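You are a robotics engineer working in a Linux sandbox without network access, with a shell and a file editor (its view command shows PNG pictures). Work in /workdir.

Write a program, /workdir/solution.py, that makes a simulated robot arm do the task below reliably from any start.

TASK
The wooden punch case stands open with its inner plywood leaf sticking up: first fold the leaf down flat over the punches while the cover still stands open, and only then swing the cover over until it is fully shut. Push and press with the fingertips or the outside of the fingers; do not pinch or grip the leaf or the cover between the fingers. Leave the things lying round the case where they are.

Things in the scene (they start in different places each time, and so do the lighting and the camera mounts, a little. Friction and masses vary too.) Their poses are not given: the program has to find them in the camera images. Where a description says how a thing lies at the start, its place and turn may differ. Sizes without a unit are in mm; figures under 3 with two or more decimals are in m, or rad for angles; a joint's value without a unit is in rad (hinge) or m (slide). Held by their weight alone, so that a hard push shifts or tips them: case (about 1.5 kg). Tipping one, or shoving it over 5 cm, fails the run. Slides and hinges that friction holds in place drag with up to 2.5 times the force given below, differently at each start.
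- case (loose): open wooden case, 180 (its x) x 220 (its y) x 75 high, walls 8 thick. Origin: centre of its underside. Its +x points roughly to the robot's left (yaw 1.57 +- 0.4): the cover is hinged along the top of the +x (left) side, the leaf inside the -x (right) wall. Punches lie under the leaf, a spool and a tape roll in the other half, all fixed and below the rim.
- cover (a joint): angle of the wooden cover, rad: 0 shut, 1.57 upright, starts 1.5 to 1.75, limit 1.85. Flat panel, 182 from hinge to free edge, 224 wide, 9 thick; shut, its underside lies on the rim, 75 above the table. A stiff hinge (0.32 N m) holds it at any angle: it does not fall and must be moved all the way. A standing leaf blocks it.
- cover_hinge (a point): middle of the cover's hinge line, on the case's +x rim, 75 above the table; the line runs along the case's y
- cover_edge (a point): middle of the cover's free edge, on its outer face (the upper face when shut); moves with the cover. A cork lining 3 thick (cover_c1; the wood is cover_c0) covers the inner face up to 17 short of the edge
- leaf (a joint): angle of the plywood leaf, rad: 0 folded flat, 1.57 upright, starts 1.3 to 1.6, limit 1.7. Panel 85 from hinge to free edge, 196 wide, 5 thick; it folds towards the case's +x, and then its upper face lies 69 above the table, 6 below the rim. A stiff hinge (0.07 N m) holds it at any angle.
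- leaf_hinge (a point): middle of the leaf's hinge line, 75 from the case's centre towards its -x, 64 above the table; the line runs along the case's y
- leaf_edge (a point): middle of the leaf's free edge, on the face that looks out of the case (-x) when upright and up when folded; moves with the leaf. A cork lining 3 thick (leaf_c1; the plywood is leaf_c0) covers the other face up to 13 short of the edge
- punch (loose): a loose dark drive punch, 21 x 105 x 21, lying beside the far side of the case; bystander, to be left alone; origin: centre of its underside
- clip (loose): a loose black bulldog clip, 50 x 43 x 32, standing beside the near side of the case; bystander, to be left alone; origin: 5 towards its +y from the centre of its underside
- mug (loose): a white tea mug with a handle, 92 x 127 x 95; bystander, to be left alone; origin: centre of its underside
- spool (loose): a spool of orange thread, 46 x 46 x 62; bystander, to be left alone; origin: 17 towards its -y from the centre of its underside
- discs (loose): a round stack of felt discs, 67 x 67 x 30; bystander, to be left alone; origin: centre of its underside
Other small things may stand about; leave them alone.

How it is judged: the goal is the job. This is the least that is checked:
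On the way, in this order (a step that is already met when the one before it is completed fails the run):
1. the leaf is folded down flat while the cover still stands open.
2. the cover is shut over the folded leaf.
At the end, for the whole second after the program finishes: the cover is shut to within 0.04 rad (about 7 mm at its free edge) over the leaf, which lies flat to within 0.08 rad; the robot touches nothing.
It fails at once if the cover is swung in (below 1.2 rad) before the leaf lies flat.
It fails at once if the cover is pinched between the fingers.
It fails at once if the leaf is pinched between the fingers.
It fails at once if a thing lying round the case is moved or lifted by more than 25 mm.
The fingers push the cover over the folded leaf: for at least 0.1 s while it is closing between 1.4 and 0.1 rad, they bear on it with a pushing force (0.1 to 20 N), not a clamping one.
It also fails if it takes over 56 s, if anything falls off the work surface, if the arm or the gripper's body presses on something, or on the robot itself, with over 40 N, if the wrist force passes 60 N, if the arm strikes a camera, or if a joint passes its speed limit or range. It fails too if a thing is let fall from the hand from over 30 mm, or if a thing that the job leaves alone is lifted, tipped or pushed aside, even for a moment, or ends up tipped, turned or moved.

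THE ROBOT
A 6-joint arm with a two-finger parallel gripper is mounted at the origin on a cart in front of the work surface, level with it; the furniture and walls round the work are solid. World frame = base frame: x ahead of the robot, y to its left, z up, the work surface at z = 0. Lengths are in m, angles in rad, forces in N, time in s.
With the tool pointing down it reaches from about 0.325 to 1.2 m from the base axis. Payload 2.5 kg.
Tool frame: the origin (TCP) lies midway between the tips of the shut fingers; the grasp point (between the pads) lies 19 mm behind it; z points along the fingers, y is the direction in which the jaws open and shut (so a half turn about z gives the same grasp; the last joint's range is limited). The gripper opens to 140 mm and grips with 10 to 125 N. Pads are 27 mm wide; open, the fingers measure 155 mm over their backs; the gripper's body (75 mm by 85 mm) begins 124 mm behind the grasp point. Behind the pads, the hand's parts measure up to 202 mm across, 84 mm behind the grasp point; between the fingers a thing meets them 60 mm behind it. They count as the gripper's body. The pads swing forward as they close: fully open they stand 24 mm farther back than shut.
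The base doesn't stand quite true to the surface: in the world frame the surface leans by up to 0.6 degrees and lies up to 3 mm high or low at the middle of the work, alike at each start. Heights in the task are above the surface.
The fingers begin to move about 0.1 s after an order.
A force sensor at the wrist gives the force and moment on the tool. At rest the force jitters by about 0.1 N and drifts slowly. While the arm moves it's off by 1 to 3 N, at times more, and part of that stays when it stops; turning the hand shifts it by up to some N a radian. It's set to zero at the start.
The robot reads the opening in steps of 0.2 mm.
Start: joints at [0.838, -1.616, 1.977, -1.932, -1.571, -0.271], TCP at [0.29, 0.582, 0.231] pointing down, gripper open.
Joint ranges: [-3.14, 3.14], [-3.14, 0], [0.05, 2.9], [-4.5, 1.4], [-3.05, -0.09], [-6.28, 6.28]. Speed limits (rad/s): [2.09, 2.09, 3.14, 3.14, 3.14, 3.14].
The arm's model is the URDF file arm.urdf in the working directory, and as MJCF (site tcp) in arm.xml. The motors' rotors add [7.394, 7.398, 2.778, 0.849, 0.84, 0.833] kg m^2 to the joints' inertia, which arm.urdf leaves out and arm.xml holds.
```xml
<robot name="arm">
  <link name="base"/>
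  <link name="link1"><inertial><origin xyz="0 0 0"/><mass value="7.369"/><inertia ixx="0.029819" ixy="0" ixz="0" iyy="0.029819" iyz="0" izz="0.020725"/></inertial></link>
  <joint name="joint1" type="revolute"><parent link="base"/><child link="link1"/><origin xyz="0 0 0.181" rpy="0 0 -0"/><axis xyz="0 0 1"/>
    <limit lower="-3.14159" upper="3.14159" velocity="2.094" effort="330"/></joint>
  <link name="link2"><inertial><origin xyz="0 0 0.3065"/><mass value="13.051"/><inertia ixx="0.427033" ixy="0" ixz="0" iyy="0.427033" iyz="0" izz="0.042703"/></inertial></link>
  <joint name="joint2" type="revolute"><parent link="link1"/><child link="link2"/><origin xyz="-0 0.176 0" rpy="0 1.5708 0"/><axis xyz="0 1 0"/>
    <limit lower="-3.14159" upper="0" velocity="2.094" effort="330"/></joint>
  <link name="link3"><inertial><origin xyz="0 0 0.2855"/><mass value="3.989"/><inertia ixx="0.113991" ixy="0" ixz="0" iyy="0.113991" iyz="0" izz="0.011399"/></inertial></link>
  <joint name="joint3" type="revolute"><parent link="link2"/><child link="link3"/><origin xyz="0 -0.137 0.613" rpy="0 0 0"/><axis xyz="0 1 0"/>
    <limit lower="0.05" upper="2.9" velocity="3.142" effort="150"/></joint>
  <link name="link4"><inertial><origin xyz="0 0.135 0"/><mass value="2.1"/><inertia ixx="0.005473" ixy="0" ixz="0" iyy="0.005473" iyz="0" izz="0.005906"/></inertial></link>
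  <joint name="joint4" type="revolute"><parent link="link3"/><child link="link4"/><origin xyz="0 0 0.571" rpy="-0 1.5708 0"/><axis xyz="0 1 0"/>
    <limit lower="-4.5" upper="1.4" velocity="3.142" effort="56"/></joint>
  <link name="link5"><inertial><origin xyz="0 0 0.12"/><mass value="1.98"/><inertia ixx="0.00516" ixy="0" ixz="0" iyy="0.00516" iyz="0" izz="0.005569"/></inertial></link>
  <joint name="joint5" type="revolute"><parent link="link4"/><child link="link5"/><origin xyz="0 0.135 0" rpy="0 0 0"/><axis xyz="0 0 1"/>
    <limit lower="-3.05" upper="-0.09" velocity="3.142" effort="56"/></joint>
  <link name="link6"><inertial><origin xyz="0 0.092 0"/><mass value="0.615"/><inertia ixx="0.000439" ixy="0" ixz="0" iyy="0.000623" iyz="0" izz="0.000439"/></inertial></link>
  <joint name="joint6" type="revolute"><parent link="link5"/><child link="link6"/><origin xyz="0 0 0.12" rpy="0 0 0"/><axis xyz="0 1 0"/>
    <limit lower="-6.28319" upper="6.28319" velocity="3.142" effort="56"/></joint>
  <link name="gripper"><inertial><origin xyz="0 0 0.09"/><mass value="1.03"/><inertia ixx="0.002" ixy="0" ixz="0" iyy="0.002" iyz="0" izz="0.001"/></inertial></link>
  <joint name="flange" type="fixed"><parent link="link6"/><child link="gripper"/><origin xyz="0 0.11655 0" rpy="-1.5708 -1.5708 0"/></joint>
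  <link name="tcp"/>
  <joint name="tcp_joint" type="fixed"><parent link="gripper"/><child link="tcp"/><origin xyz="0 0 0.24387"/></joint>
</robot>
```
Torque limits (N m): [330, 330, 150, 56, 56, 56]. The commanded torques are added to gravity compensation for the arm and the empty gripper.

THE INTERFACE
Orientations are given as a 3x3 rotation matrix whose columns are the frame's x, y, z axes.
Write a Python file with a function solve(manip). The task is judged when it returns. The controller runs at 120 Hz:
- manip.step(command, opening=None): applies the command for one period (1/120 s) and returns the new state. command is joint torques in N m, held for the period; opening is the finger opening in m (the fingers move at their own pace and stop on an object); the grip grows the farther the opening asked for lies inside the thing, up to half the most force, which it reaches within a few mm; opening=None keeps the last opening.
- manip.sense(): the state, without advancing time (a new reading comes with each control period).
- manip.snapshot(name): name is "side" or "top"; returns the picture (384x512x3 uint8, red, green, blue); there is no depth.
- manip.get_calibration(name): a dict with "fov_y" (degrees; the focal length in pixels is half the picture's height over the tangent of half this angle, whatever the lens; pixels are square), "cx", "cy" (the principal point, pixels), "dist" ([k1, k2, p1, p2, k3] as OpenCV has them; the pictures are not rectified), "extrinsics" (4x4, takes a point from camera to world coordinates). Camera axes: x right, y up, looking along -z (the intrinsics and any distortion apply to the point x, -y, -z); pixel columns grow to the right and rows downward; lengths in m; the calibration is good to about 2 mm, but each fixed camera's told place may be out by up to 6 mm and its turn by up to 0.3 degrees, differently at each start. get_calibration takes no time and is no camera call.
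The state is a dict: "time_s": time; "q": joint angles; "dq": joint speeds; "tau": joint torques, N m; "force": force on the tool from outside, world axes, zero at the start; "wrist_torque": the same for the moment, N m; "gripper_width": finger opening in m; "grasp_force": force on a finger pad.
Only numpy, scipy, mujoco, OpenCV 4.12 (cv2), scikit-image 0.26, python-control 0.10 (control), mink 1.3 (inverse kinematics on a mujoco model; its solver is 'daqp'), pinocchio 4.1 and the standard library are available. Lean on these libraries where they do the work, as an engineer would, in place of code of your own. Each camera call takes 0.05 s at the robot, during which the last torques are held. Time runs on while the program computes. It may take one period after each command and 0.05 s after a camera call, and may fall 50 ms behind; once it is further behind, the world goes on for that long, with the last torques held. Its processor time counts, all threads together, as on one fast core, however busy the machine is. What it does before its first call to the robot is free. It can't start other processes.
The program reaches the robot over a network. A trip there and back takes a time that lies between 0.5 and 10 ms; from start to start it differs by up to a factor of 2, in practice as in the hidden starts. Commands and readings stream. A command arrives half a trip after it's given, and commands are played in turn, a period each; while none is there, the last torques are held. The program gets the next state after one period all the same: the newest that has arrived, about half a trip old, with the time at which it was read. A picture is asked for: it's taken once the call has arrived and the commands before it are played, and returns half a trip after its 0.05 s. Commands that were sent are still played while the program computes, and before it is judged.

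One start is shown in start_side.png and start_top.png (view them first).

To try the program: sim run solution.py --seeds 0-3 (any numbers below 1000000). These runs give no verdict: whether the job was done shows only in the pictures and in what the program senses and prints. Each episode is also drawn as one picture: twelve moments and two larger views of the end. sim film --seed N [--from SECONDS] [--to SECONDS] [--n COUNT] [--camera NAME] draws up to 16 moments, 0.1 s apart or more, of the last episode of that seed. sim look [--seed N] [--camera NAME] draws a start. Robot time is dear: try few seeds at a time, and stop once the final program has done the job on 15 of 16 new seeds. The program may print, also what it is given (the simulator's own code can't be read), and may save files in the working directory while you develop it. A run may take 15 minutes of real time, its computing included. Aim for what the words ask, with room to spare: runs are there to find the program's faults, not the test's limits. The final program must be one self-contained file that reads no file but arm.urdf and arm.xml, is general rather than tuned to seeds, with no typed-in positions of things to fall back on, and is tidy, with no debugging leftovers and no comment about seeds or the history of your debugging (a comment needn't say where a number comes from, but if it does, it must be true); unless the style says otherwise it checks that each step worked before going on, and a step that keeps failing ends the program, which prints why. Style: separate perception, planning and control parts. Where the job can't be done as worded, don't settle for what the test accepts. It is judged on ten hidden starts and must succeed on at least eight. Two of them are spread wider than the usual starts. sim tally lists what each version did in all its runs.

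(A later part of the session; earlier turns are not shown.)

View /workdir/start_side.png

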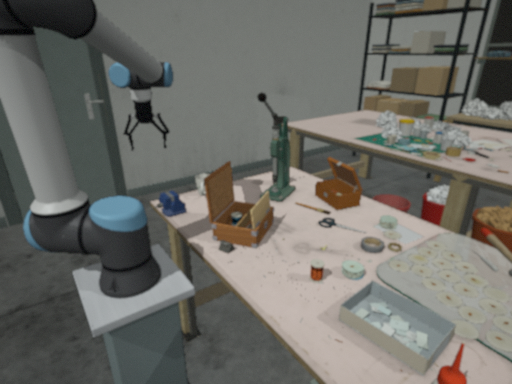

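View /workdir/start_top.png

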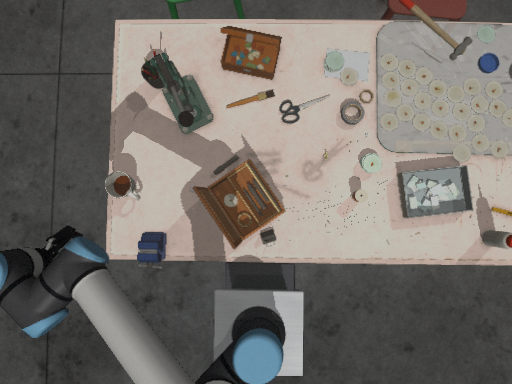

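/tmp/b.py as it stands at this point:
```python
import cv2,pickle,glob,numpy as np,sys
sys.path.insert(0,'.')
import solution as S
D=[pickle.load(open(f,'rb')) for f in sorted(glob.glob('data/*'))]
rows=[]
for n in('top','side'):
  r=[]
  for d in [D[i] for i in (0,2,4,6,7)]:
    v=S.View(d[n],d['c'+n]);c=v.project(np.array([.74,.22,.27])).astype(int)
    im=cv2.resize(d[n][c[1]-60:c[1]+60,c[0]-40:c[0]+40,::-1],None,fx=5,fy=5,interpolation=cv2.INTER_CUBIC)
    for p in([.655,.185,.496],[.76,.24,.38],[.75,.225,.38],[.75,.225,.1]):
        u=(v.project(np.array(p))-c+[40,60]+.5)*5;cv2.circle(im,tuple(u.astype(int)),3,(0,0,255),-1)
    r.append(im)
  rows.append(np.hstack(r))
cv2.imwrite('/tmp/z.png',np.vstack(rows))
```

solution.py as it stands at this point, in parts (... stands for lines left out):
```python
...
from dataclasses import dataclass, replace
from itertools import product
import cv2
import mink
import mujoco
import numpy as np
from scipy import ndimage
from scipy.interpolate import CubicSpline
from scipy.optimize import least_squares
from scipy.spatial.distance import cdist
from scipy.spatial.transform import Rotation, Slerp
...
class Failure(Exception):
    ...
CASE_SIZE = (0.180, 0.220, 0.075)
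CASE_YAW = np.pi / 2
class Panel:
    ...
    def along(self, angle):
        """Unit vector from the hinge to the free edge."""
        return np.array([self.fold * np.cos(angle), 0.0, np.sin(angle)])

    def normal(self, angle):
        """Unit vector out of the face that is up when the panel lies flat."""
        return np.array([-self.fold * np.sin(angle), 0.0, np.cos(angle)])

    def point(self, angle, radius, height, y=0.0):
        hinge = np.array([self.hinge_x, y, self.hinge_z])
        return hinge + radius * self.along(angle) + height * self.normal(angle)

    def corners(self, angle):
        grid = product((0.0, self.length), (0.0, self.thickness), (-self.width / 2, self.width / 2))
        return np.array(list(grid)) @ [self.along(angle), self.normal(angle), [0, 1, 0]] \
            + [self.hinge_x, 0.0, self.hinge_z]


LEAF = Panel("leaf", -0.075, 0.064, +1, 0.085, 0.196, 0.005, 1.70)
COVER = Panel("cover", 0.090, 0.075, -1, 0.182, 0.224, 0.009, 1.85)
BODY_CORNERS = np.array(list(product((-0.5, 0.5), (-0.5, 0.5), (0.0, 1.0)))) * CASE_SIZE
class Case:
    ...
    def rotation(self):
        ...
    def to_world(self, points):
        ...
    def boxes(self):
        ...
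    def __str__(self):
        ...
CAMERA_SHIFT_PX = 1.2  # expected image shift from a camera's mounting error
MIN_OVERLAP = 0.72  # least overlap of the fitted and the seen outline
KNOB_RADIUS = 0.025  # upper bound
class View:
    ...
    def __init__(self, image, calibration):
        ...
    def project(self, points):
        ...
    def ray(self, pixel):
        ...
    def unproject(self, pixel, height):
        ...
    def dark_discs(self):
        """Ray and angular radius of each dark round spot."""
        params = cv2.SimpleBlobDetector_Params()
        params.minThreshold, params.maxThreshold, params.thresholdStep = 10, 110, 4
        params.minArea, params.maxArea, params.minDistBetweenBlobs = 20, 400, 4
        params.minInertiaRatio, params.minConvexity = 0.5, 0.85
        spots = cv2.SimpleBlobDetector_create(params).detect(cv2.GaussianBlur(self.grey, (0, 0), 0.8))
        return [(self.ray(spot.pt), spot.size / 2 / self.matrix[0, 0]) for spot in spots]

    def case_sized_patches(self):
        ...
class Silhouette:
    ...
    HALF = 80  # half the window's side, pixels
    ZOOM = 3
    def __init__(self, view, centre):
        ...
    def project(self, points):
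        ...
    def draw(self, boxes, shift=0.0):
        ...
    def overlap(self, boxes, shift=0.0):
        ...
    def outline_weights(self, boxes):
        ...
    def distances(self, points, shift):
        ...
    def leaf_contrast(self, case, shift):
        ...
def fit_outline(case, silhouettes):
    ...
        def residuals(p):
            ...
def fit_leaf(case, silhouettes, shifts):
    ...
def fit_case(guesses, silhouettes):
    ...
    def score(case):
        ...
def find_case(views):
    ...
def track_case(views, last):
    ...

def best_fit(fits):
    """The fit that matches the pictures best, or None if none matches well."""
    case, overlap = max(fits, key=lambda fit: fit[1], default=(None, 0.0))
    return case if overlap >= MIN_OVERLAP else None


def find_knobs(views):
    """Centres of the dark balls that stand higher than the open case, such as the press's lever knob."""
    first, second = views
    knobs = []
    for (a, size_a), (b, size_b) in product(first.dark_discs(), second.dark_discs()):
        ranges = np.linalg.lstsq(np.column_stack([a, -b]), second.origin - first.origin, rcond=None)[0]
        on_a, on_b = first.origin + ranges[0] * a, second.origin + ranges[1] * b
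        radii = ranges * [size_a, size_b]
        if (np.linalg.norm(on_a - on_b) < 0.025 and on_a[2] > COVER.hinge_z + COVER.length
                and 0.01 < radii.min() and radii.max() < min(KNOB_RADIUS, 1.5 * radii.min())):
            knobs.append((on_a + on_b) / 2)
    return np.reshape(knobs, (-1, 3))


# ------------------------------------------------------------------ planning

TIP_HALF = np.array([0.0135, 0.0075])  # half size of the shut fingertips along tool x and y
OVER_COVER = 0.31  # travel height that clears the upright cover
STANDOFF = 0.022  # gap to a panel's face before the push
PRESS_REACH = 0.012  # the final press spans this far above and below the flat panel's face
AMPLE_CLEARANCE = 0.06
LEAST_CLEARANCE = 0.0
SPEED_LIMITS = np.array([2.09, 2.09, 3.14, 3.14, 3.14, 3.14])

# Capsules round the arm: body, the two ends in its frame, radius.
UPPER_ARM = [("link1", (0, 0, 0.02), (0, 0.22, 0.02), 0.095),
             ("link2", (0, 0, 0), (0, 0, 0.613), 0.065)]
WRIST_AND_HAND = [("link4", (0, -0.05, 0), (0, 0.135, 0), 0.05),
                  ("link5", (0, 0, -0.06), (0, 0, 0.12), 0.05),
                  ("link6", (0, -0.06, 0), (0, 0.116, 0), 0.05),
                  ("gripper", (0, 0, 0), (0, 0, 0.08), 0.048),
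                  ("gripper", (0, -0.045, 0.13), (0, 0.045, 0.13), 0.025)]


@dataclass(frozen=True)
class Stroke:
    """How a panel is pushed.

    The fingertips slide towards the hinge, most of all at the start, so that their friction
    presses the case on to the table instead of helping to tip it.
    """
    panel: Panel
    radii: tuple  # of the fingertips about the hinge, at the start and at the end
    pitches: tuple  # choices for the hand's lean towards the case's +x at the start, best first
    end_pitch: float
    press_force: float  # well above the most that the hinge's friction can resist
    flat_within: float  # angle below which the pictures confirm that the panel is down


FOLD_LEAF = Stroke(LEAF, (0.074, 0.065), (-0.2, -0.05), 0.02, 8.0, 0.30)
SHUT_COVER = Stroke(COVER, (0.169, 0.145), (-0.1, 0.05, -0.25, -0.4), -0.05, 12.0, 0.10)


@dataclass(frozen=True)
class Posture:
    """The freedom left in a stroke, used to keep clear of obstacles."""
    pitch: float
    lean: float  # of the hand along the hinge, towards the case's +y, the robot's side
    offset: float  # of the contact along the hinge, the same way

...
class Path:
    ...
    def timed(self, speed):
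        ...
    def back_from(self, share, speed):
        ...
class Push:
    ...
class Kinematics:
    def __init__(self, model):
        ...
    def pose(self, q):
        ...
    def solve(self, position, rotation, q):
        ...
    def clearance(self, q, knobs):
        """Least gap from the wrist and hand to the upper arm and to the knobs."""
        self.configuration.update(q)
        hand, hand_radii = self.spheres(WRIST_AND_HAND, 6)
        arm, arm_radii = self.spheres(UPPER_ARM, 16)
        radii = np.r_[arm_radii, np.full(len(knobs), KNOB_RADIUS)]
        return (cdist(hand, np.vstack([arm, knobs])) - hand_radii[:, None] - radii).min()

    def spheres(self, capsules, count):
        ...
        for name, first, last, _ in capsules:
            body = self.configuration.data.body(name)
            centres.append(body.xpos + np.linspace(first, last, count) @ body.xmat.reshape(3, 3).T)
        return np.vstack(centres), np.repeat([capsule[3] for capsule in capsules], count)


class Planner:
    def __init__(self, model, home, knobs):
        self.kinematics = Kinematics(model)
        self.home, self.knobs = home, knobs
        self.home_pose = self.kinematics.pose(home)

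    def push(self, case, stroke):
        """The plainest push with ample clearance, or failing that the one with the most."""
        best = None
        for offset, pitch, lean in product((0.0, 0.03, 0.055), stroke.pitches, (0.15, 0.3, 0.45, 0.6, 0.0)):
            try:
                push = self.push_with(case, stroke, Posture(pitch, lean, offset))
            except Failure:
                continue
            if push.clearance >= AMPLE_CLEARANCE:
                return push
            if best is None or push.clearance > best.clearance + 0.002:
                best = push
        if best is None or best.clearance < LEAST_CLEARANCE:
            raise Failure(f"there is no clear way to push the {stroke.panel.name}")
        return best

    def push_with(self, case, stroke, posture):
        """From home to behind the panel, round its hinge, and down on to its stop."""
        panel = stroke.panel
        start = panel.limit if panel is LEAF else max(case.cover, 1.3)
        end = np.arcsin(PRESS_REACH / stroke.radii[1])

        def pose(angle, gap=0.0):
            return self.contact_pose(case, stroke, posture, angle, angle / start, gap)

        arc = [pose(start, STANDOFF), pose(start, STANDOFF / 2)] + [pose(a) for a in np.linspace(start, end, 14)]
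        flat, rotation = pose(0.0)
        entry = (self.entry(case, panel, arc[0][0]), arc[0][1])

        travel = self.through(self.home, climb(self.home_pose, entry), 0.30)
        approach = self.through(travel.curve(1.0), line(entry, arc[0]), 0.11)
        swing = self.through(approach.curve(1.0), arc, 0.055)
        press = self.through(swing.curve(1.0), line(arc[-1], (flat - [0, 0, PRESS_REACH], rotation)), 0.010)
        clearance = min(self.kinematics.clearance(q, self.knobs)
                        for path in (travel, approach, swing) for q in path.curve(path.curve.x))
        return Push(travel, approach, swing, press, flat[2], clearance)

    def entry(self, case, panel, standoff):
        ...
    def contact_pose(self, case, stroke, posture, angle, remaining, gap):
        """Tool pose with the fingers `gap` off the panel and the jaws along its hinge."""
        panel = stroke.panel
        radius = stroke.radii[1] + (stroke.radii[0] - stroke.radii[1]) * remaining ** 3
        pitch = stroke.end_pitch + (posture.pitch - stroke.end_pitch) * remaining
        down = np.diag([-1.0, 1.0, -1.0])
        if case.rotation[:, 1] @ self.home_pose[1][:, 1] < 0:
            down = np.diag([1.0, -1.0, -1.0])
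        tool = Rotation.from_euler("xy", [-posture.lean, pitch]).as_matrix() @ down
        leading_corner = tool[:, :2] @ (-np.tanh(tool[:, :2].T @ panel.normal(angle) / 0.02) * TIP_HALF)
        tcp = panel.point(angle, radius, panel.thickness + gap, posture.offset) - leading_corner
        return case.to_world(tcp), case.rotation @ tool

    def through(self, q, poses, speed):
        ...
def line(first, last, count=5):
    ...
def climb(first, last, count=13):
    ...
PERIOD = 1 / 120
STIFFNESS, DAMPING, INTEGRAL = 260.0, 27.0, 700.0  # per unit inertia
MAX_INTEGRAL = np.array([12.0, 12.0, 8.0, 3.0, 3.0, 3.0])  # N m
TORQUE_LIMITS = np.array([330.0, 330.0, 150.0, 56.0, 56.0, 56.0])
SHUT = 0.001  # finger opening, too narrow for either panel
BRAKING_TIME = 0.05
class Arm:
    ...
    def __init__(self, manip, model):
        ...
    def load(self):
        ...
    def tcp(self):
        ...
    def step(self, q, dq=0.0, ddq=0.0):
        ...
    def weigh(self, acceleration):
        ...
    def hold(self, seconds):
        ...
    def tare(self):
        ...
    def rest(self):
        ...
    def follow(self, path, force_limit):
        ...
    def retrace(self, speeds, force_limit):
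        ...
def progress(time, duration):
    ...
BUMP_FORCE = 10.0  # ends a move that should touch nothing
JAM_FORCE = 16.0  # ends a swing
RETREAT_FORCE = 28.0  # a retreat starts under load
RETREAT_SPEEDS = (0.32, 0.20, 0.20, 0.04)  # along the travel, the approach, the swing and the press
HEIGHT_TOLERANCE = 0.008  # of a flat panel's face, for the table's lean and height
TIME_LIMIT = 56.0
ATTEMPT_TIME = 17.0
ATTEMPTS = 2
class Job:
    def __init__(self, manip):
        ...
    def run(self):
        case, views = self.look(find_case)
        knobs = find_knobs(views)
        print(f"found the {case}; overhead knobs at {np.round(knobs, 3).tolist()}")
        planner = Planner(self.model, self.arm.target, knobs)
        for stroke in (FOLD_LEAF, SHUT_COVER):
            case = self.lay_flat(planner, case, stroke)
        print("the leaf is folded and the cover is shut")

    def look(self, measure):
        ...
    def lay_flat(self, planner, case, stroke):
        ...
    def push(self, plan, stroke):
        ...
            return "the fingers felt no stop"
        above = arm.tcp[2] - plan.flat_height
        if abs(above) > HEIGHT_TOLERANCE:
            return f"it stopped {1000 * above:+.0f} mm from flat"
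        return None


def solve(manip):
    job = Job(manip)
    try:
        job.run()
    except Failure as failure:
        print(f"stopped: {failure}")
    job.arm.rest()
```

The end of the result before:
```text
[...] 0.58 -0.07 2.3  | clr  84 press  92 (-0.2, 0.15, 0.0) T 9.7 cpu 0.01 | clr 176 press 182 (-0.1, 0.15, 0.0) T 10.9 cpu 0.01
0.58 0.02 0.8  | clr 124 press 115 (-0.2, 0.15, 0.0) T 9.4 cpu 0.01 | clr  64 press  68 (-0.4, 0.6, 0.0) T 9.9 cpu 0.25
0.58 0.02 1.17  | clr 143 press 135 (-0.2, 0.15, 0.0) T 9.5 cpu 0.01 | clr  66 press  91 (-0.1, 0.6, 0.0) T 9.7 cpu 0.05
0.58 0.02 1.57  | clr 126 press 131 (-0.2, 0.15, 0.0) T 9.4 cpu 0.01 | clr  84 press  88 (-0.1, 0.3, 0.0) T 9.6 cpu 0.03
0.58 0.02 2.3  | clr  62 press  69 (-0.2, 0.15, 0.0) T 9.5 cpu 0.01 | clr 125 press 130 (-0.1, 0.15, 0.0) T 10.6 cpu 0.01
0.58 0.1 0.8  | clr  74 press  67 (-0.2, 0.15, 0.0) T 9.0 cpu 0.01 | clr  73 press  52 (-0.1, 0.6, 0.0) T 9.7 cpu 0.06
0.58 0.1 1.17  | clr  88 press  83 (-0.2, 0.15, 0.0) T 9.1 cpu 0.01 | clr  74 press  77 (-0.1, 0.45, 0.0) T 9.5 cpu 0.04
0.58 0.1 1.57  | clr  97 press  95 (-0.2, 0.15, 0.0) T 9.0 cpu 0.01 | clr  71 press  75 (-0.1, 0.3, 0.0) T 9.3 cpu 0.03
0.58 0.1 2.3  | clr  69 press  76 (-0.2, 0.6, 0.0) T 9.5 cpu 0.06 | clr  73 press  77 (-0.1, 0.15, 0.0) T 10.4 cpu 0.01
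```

```bash
cd /workdir; cat > /tmp/k.py <<'E'
import sys;sys.path.insert(0,'.')
import solution as S,numpy as np,pickle,glob,itertools
for f in sorted(glob.glob('data/*')):
    D=pickle.load(open(f,'rb'));V=[S.View(D[n],D['c'+n]) for n in('top','side')]
    A,B=V[0].dark_discs(),V[1].dark_discs();print(f,len(A),len(B))
    for (a,sa),(b,sb) in itertools.product(A,B):
        r=np.linalg.lstsq(np.column_stack([a,-b]),V[1].origin-V[0].origin,rcond=None)[0]
        pa,pb=V[0].origin+r[0]*a,V[1].origin+r[1]*b
        if np.linalg.norm(pa-pb)<.04 and pa[2]>.25:
            u=[v.project(p).round().astype(int) for v,p in zip(V,(pa,pb))]
            print('  ',pa.round(2),round(np.linalg.norm(pa-pb)*1e3),(r*[sa,sb]*1e3).round(1),u,[D[n][x[1]-1:x[1]+2,x[0]-1:x[0]+2].mean((0,1)).round() for n,x in zip(('top','side'),u)])
E
python /tmp/k.py
```

```text
data/000_4852.pkl 16 12
   [0.65 0.19 0.49] 12 [19.7 17.4] [array([176, 111]), array([259,  93])] [array([18., 17., 12.]), array([19., 17., 16.])]
   [ 0.08 -0.37  0.39] 21 [17.8 13.9] [array([400, 330]), array([203, 205])] [array([55., 55., 48.]), array([ 20.,  64., 120.])]
   [ 0.84 -0.48  0.43] 19 [ 8.7 14.6] [array([440,  41]), array([434, 140])] [array([68., 65., 58.]), array([ 49., 101.,  85.])]
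data/001_4892.pkl 13 8
   [0.66 0.18 0.51] 6 [19.6 17.9] [array([181, 114]), array([258, 103])] [array([18., 16., 15.]), array([20., 19., 18.])]
   [ 0.06 -0.4   0.33] 31 [18.5 13.9] [array([405, 333]), array([207, 248])] [array([57., 57., 52.]), array([58., 59., 56.])]
   [0.2  0.2  0.49] 26 [14.9 37.1] [array([178, 301]), array([142, 118])] [array([64., 64., 61.]), array([19., 20., 22.])]
data/002_4900.pkl 14 8
   [0.65 0.18 0.49] 1 [19.7 19. ] [array([183, 115]), array([263,  98])] [array([20., 16., 15.]), array([21., 19., 19.])]
   [0.75 0.26 0.48] 30 [13.9 20.7] [array([151,  78]), array([263,  98])] [array([26., 26., 24.]), array([21., 19., 19.])]
   [0.79 0.29 0.37] 32 [15.5 22.6] [array([151,  78]), array([278, 121])] [array([26., 26., 24.]), array([37., 36., 35.])]
   [0.98 0.65 0.41] 14 [12.1 26.6] [array([18,  7]), array([263,  98])] [array([51., 51., 48.]), array([21., 19., 19.])]
   [ 0.08 -0.39  0.39] 10 [17.1 10.2] [array([405, 334]), array([206, 208])] [array([53., 53., 52.]), array([22., 52., 99.])]
   [ 0.05 -0.42  0.3 ] 34 [18.4 12.9] [array([405, 334]), array([214, 253])] [array([53., 53., 52.]), array([56., 57., 54.])]
   [ 0.19 -0.21  0.28] 6 [12.9 13.5] [array([329, 286]), array([206, 208])] [array([67., 67., 66.]), array([22., 52., 99.])]
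data/003_4914.pkl 10 11
   [0.66 0.18 0.49] 5 [19.9 18.3] [array([188, 116]), array([257,  99])] [array([22., 17., 17.]), array([20., 18., 18.])]
   [0.98 0.66 0.41] 15 [10.2 25.5] [array([20,  7]), array([257,  99])] [array([53., 52., 48.]), array([20., 18., 18.])]
   [ 0.08 -0.38  0.37] 12 [15.6 14.5] [array([404, 344]), array([203, 212])] [array([55., 55., 52.]), array([ 19.,  61., 118.])]
data/004_10536.pkl 15 10
   [0.65 0.18 0.5 ] 4 [19.4 17.9] [array([177, 124]), array([257, 101])] [array([19., 15., 15.]), array([31., 30., 30.])]
   [0.78 0.29 0.48] 35 [18.2 19.9] [array([133,  76]), array([257, 101])] [array([48., 21., 20.]), array([31., 30., 30.])]
   [0.82 0.33 0.36] 28 [20.4 21.9] [array([133,  76]), array([272, 124])] [array([48., 21., 20.]), array([40., 40., 37.])]
   [0.75 0.27 0.48] 26 [15.2 19.4] [array([143,  87]), array([257, 101])] [array([20., 21., 19.]), array([31., 30., 30.])]
   [0.78 0.29 0.37] 35 [17.  21.3] [array([143,  87]), array([272, 124])] [array([20., 21., 19.]), array([40., 40., 37.])]
   [0.98 0.65 0.41] 14 [11.2 25. ] [array([ 8, 17]), array([257, 101])] [array([46., 47., 44.]), array([31., 30., 30.])]
   [ 0.07 -0.39  0.35] 30 [17.4 11.6] [array([404, 342]), array([206, 230])] [array([50., 50., 48.]), array([70., 69., 65.])]
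   [0.21 0.2  0.48] 38 [15.2 37.8] [array([173, 310]), array([138, 111])] [array([54., 55., 55.]), array([22., 24., 24.])]
data/005_10545.pkl 13 15
   [0.65 0.18 0.5 ] 2 [19.5 17.7] [array([182, 116]), array([263,  98])] [array([18., 16., 14.]), array([17., 16., 15.])]
   [ 0.96 -0.33  0.41] 9 [16.6 13. ] [array([374,  11]), array([426, 133])] [array([37., 14., 11.]), array([70., 74., 72.])]
   [ 0.14 -0.15  0.5 ] 22 [9.4 8.7] [array([326, 327]), array([167, 132])] [array([48., 48., 48.]), array([20., 21., 20.])]
   [0.96 0.65 0.42] 10 [12.1 24.7] [array([17, 15]), array([263,  98])] [array([45., 45., 44.]), array([17., 16., 15.])]
   [ 0.07 -0.38  0.39] 35 [18.  13.1] [array([403, 339]), array([209, 211])] [array([49., 48., 48.]), array([ 20.,  55., 106.])]
data/006_10630.pkl 10 12
   [0.65 0.18 0.5 ] 1 [19.5 17.2] [array([181, 110]), array([264,  99])] [array([44., 44., 42.]), array([15., 14., 13.])]
   [ 0.38 -0.51  0.59] 37 [23.1 13. ] [array([481, 233]), array([370, 102])] [array([73., 73., 69.]), array([79., 68., 52.])]
data/007_10989.pkl 13 10
   [0.65 0.18 0.5 ] 6 [19.5 18.2] [array([174, 112]), array([262, 101])] [array([16., 13., 14.]), array([38., 40., 38.])]
   [0.75 0.27 0.49] 35 [16.1 19.8] [array([138,  73]), array([262, 101])] [array([15., 15., 11.]), array([38., 40., 38.])]
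   [0.79 0.3  0.37] 26 [18.  20.7] [array([138,  73]), array([277, 124])] [array([15., 15., 11.]), array([49., 50., 47.])]
   [0.83 0.33 0.36] 10 [21.6 21.3] [array([129,  59]), array([277, 124])] [array([20., 22., 18.]), array([49., 50., 47.])]
   [ 0.09 -0.38  0.37] 9 [16.9 13.3] [array([394, 331]), array([204, 210])] [array([44., 43., 40.]), array([ 19.,  54., 107.])]
```

```bash
cd /workdir; python - <<'E'
s=open('perc.py').read()
s=s[:s.index("def find_knobs")]+'''def find_knob(views):
    """Centre of the darkest ball that stands higher than the open case: the press's lever knob, or None."""
    first, second = views
    matches = []
    for (a, size_a, grey_a), (b, size_b, grey_b) in product(first.dark_discs(), second.dark_discs()):
        ranges = np.linalg.lstsq(np.column_stack([a, -b]), second.origin - first.origin, rcond=None)[0]
        on_a, on_b = first.origin + ranges[0] * a, second.origin + ranges[1] * b
        miss, radii = np.linalg.norm(on_a - on_b), ranges * [size_a, size_b]
        if (miss < 0.028 and on_a[2] > COVER.hinge_z + COVER.length
                and 0.01 < radii.min() and radii.max() < min(KNOB_RADIUS, 1.4 * radii.min())):
            matches.append((grey_a + grey_b + 1000 * miss, (on_a + on_b) / 2))
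    return min(matches, key=lambda match: match[0], default=(0, None))[1]


'''
s=s.replace("Ray and angular radius of each","Ray, angular radius and grey level of each")
s=s.replace("""        spots = cv2.SimpleBlobDetector_create(params).detect(cv2.GaussianBlur(self.grey, (0, 0), 0.8))
        return [(self.ray(spot.pt), spot.size / 2 / self.matrix[0, 0]) for spot in spots]
""","""        grey = cv2.GaussianBlur(self.grey, (0, 0), 0.8)
        return [(self.ray(spot.pt), spot.size / 2 / self.matrix[0, 0], cv2.getRectSubPix(grey, (3, 3), spot.pt).mean())
                for spot in cv2.SimpleBlobDetector_create(params).detect(grey)]
""")
open('perc.py','w').write(s)
s=open('plan.py').read()
s=s.replace("    offset: float  # of the contact along the hinge, the same way\n","")
s=s.replace("for offset, pitch, lean in product((0.0, 0.03, 0.055), stroke.pitches, (0.15, 0.3, 0.45, 0.6, 0.0)):","for pitch, lean in product(stroke.pitches, LEANS):").replace("Posture(pitch, lean, offset)","Posture(pitch, lean)").replace(", posture.offset)",")")
s=s.replace("AMPLE_CLEARANCE = 0.06\nLEAST_CLEARANCE = 0.0\n","LEANS = (0.3, 0.45, 0.15, 0.6, 0.0)  # choices for the hand's lean towards the robot, best first\nAMPLE_CLEARANCE = 0.06\n").replace("< LEAST_CLEARANCE","< 0.0")
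s=s.replace("to the knobs.","to the obstacles.").replace("home, knobs):","home, knob):").replace("self.home, self.knobs = home, knobs","self.home = home\n        self.obstacles = np.array([] if knob is None else [[*knob, KNOB_RADIUS]]).reshape(-1, 4)").replace("self.knobs","self.obstacles").replace("q, knobs)","q, obstacles)").replace("to the obstacles.","to the obstacles (rows of x, y, z, radius).")
s=s.replace("np.full(len(knobs), KNOB_RADIUS)]","obstacles[:, 3]]").replace("[arm, knobs]","[arm, obstacles[:, :3]]")
open('plan.py','w').write(s)
s=open('head.py').read()
s=s.replace("height, y=0.0):","height):").replace("[self.hinge_x, y, self.hinge_z]","[self.hinge_x, 0.0, self.hinge_z]")
s=s.replace("""        return np.array(list(grid)) @ [self.along(angle), self.normal(angle), [0, 1, 0]] \\
            + [self.hinge_x, 0.0, self.hinge_z]
""","""        axes = [self.along(angle), self.normal(angle), [0.0, 1.0, 0.0]]
        return np.array(list(grid)) @ axes + [self.hinge_x, 0.0, self.hinge_z]
""")
open('head.py','w').write(s)
s=open('ctl.py').read()
s=s.replace("""        knobs = find_knobs(views)
        print(f"found the {case}; overhead knobs at {np.round(knobs, 3).tolist()}")
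""","""        knob = find_knob(views)
        print(f"found the {case}; lever knob {'not seen' if knob is None else np.round(knob, 3)}")
""").replace("target, knobs)","target, knob)")
open('ctl.py','w').write(s)
E
cat > build.sh <<'E'
cat head.py perc.py plan.py ctl.py > solution.py
sed 's/^def solve(manip)/def solve0(manip)/' solution.py > dbg.py; cat tail.py >> dbg.py
E
cat > tail.py <<'E'

def solve(manip):
    import pickle,time
    L=[];shots=[];ph=[0]
    os_,of,ov,op=Arm.step,Arm.follow,View.__init__,Planner.push
    def st(self,q,dq=0.,ddq=0.):
        os_(self,q,dq,ddq);s=self.state
        L.append(np.r_[s['time_s'],ph[0],q,s['q'],s['force'],self.load,self.tcp,s['gripper_width'],s['grasp_force'],self.integral])
    def fo(self,p,f):
        ph[0]+=1;n=len(L);r=of(self,p,f);a=np.array(L[n:])
        if p.start==0: print('   t %.1f ok %s maxF %.1f endF %s z %.4f'%(a[-1,0],r,np.linalg.norm(a[:,17:20],axis=1).max(),a[-1,17:20].round(1),a[-1,22]))
        return r
    def vi(self,i,c): shots.append((i,c));ov(self,i,c)
    def pu(self,c,s):
        r=op(self,c,s);print('   clearance %.3f flat %.4f'%(r.clearance,r.flat_height));return r
    Arm.step,Arm.follow,View.__init__,Planner.push=st,fo,vi,pu
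    solve0(manip)
    n='logs/%d.pkl'%(int(time.time()*1000)%10**8);print(n)
    pickle.dump((np.array(L),shots),open(n,'wb'))
E
mkdir -p logs; sh build.sh; time sim run dbg.py --seeds 0
```

```text
seed 0: ran (31.3 s, 0.59 s of it while the program computed)
  peaks (forces smoothed over 0.04 s; joint_speed as a share of its limit): {'wrist_N': 15.08, 'joint_speed': 0.53}
  printed:
    found the case at (0.551, 0.040), yaw 1.70, leaf 1.55, cover 1.71; lever knob [0.657 0.186 0.495]
       clearance 0.133 flat 0.0714
       t 4.2 ok True maxF 4.5 endF [-4.   0.   0.8] z 0.3101
       t 6.0 ok True maxF 2.0 endF [ 0.1 -0.1  0.1] z 0.1329
       t 8.4 ok True maxF 2.7 endF [-0.2  0.3 -0. ] z 0.0829
       t 9.7 ok False maxF 12.5 endF [-6.1  0.1  9. ] z 0.0700
    pushed the leaf: flat; case at (0.552, 0.039), yaw 1.71, leaf 0.00, cover 1.71
       clearance 0.128 flat 0.0869
       t 17.6 ok True maxF 4.3 endF [-4.2 -0.3 -0.3] z 0.2371
       t 18.4 ok True maxF 2.9 endF [ 0.6 -0.3  0.5] z 0.2370
       t 23.5 ok True maxF 8.5 endF [-1.1 -2.6  3.4] z 0.0988
       t 24.9 ok False maxF 16.5 endF [-6.7 -1.8 13.1] z 0.0854
    pushed the cover: flat; case at (0.561, 0.030), yaw 1.65, leaf 0.00, cover -1.24
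    the leaf is folded and the cover is shut
    logs/21768976.pkl
seed 0 drawn, picture: /workdir/pics/film_9_0.png
1 run

real	0m36.955s
user	0m0.030s
sys	0m0.004s
```

View /workdir/pics/film_9_0.png

```bash
cd /workdir; cat > plot.py <<'E'
import pickle,sys,numpy as np,cv2
def panel(t,Y,lo,hi,name):
    im=np.full((260,1800,3),255,np.uint8)
    for v in np.linspace(lo,hi,5):
        y=int((hi-v)/(hi-lo)*259);cv2.line(im,(0,y),(1800,y),(210,)*3);cv2.putText(im,'%g'%v,(0,max(y-2,12)),0,.4,(0,0,0))
    for s in range(0,int(t[-1]),2):cv2.putText(im,str(s),(int(s/t[-1]*1799),255),0,.4,(0,0,0))
    for y,c in zip(Y.T,[(0,0,255),(0,160,0),(255,0,0),(0,160,200),(200,0,200),(0,0,0)]):
        cv2.polylines(im,[np.c_[t/t[-1]*1799,(hi-y)/(hi-lo)*259].astype(np.int32)],False,c)
    cv2.putText(im,name,(60,20),0,.6,(0,0,0));return im
L,_=pickle.load(open(sys.argv[1],'rb'));t=L[:,0]
cv2.imwrite('/tmp/z.png',np.vstack([panel(t,(L[:,2:8]-L[:,8:14])*1e3,-20,20,'err mrad'),panel(t,L[:,14:17],-16,16,'force'),panel(t,L[:,25:31],-12,12,'int'),panel(t,L[:,20:23],-.2,.6,'tcp'),panel(t,L[:,23:25]*[1000,1],0,20,'width, grasp')]))
E
python plot.py logs/21768976.pkl
```

View /tmp/z.png

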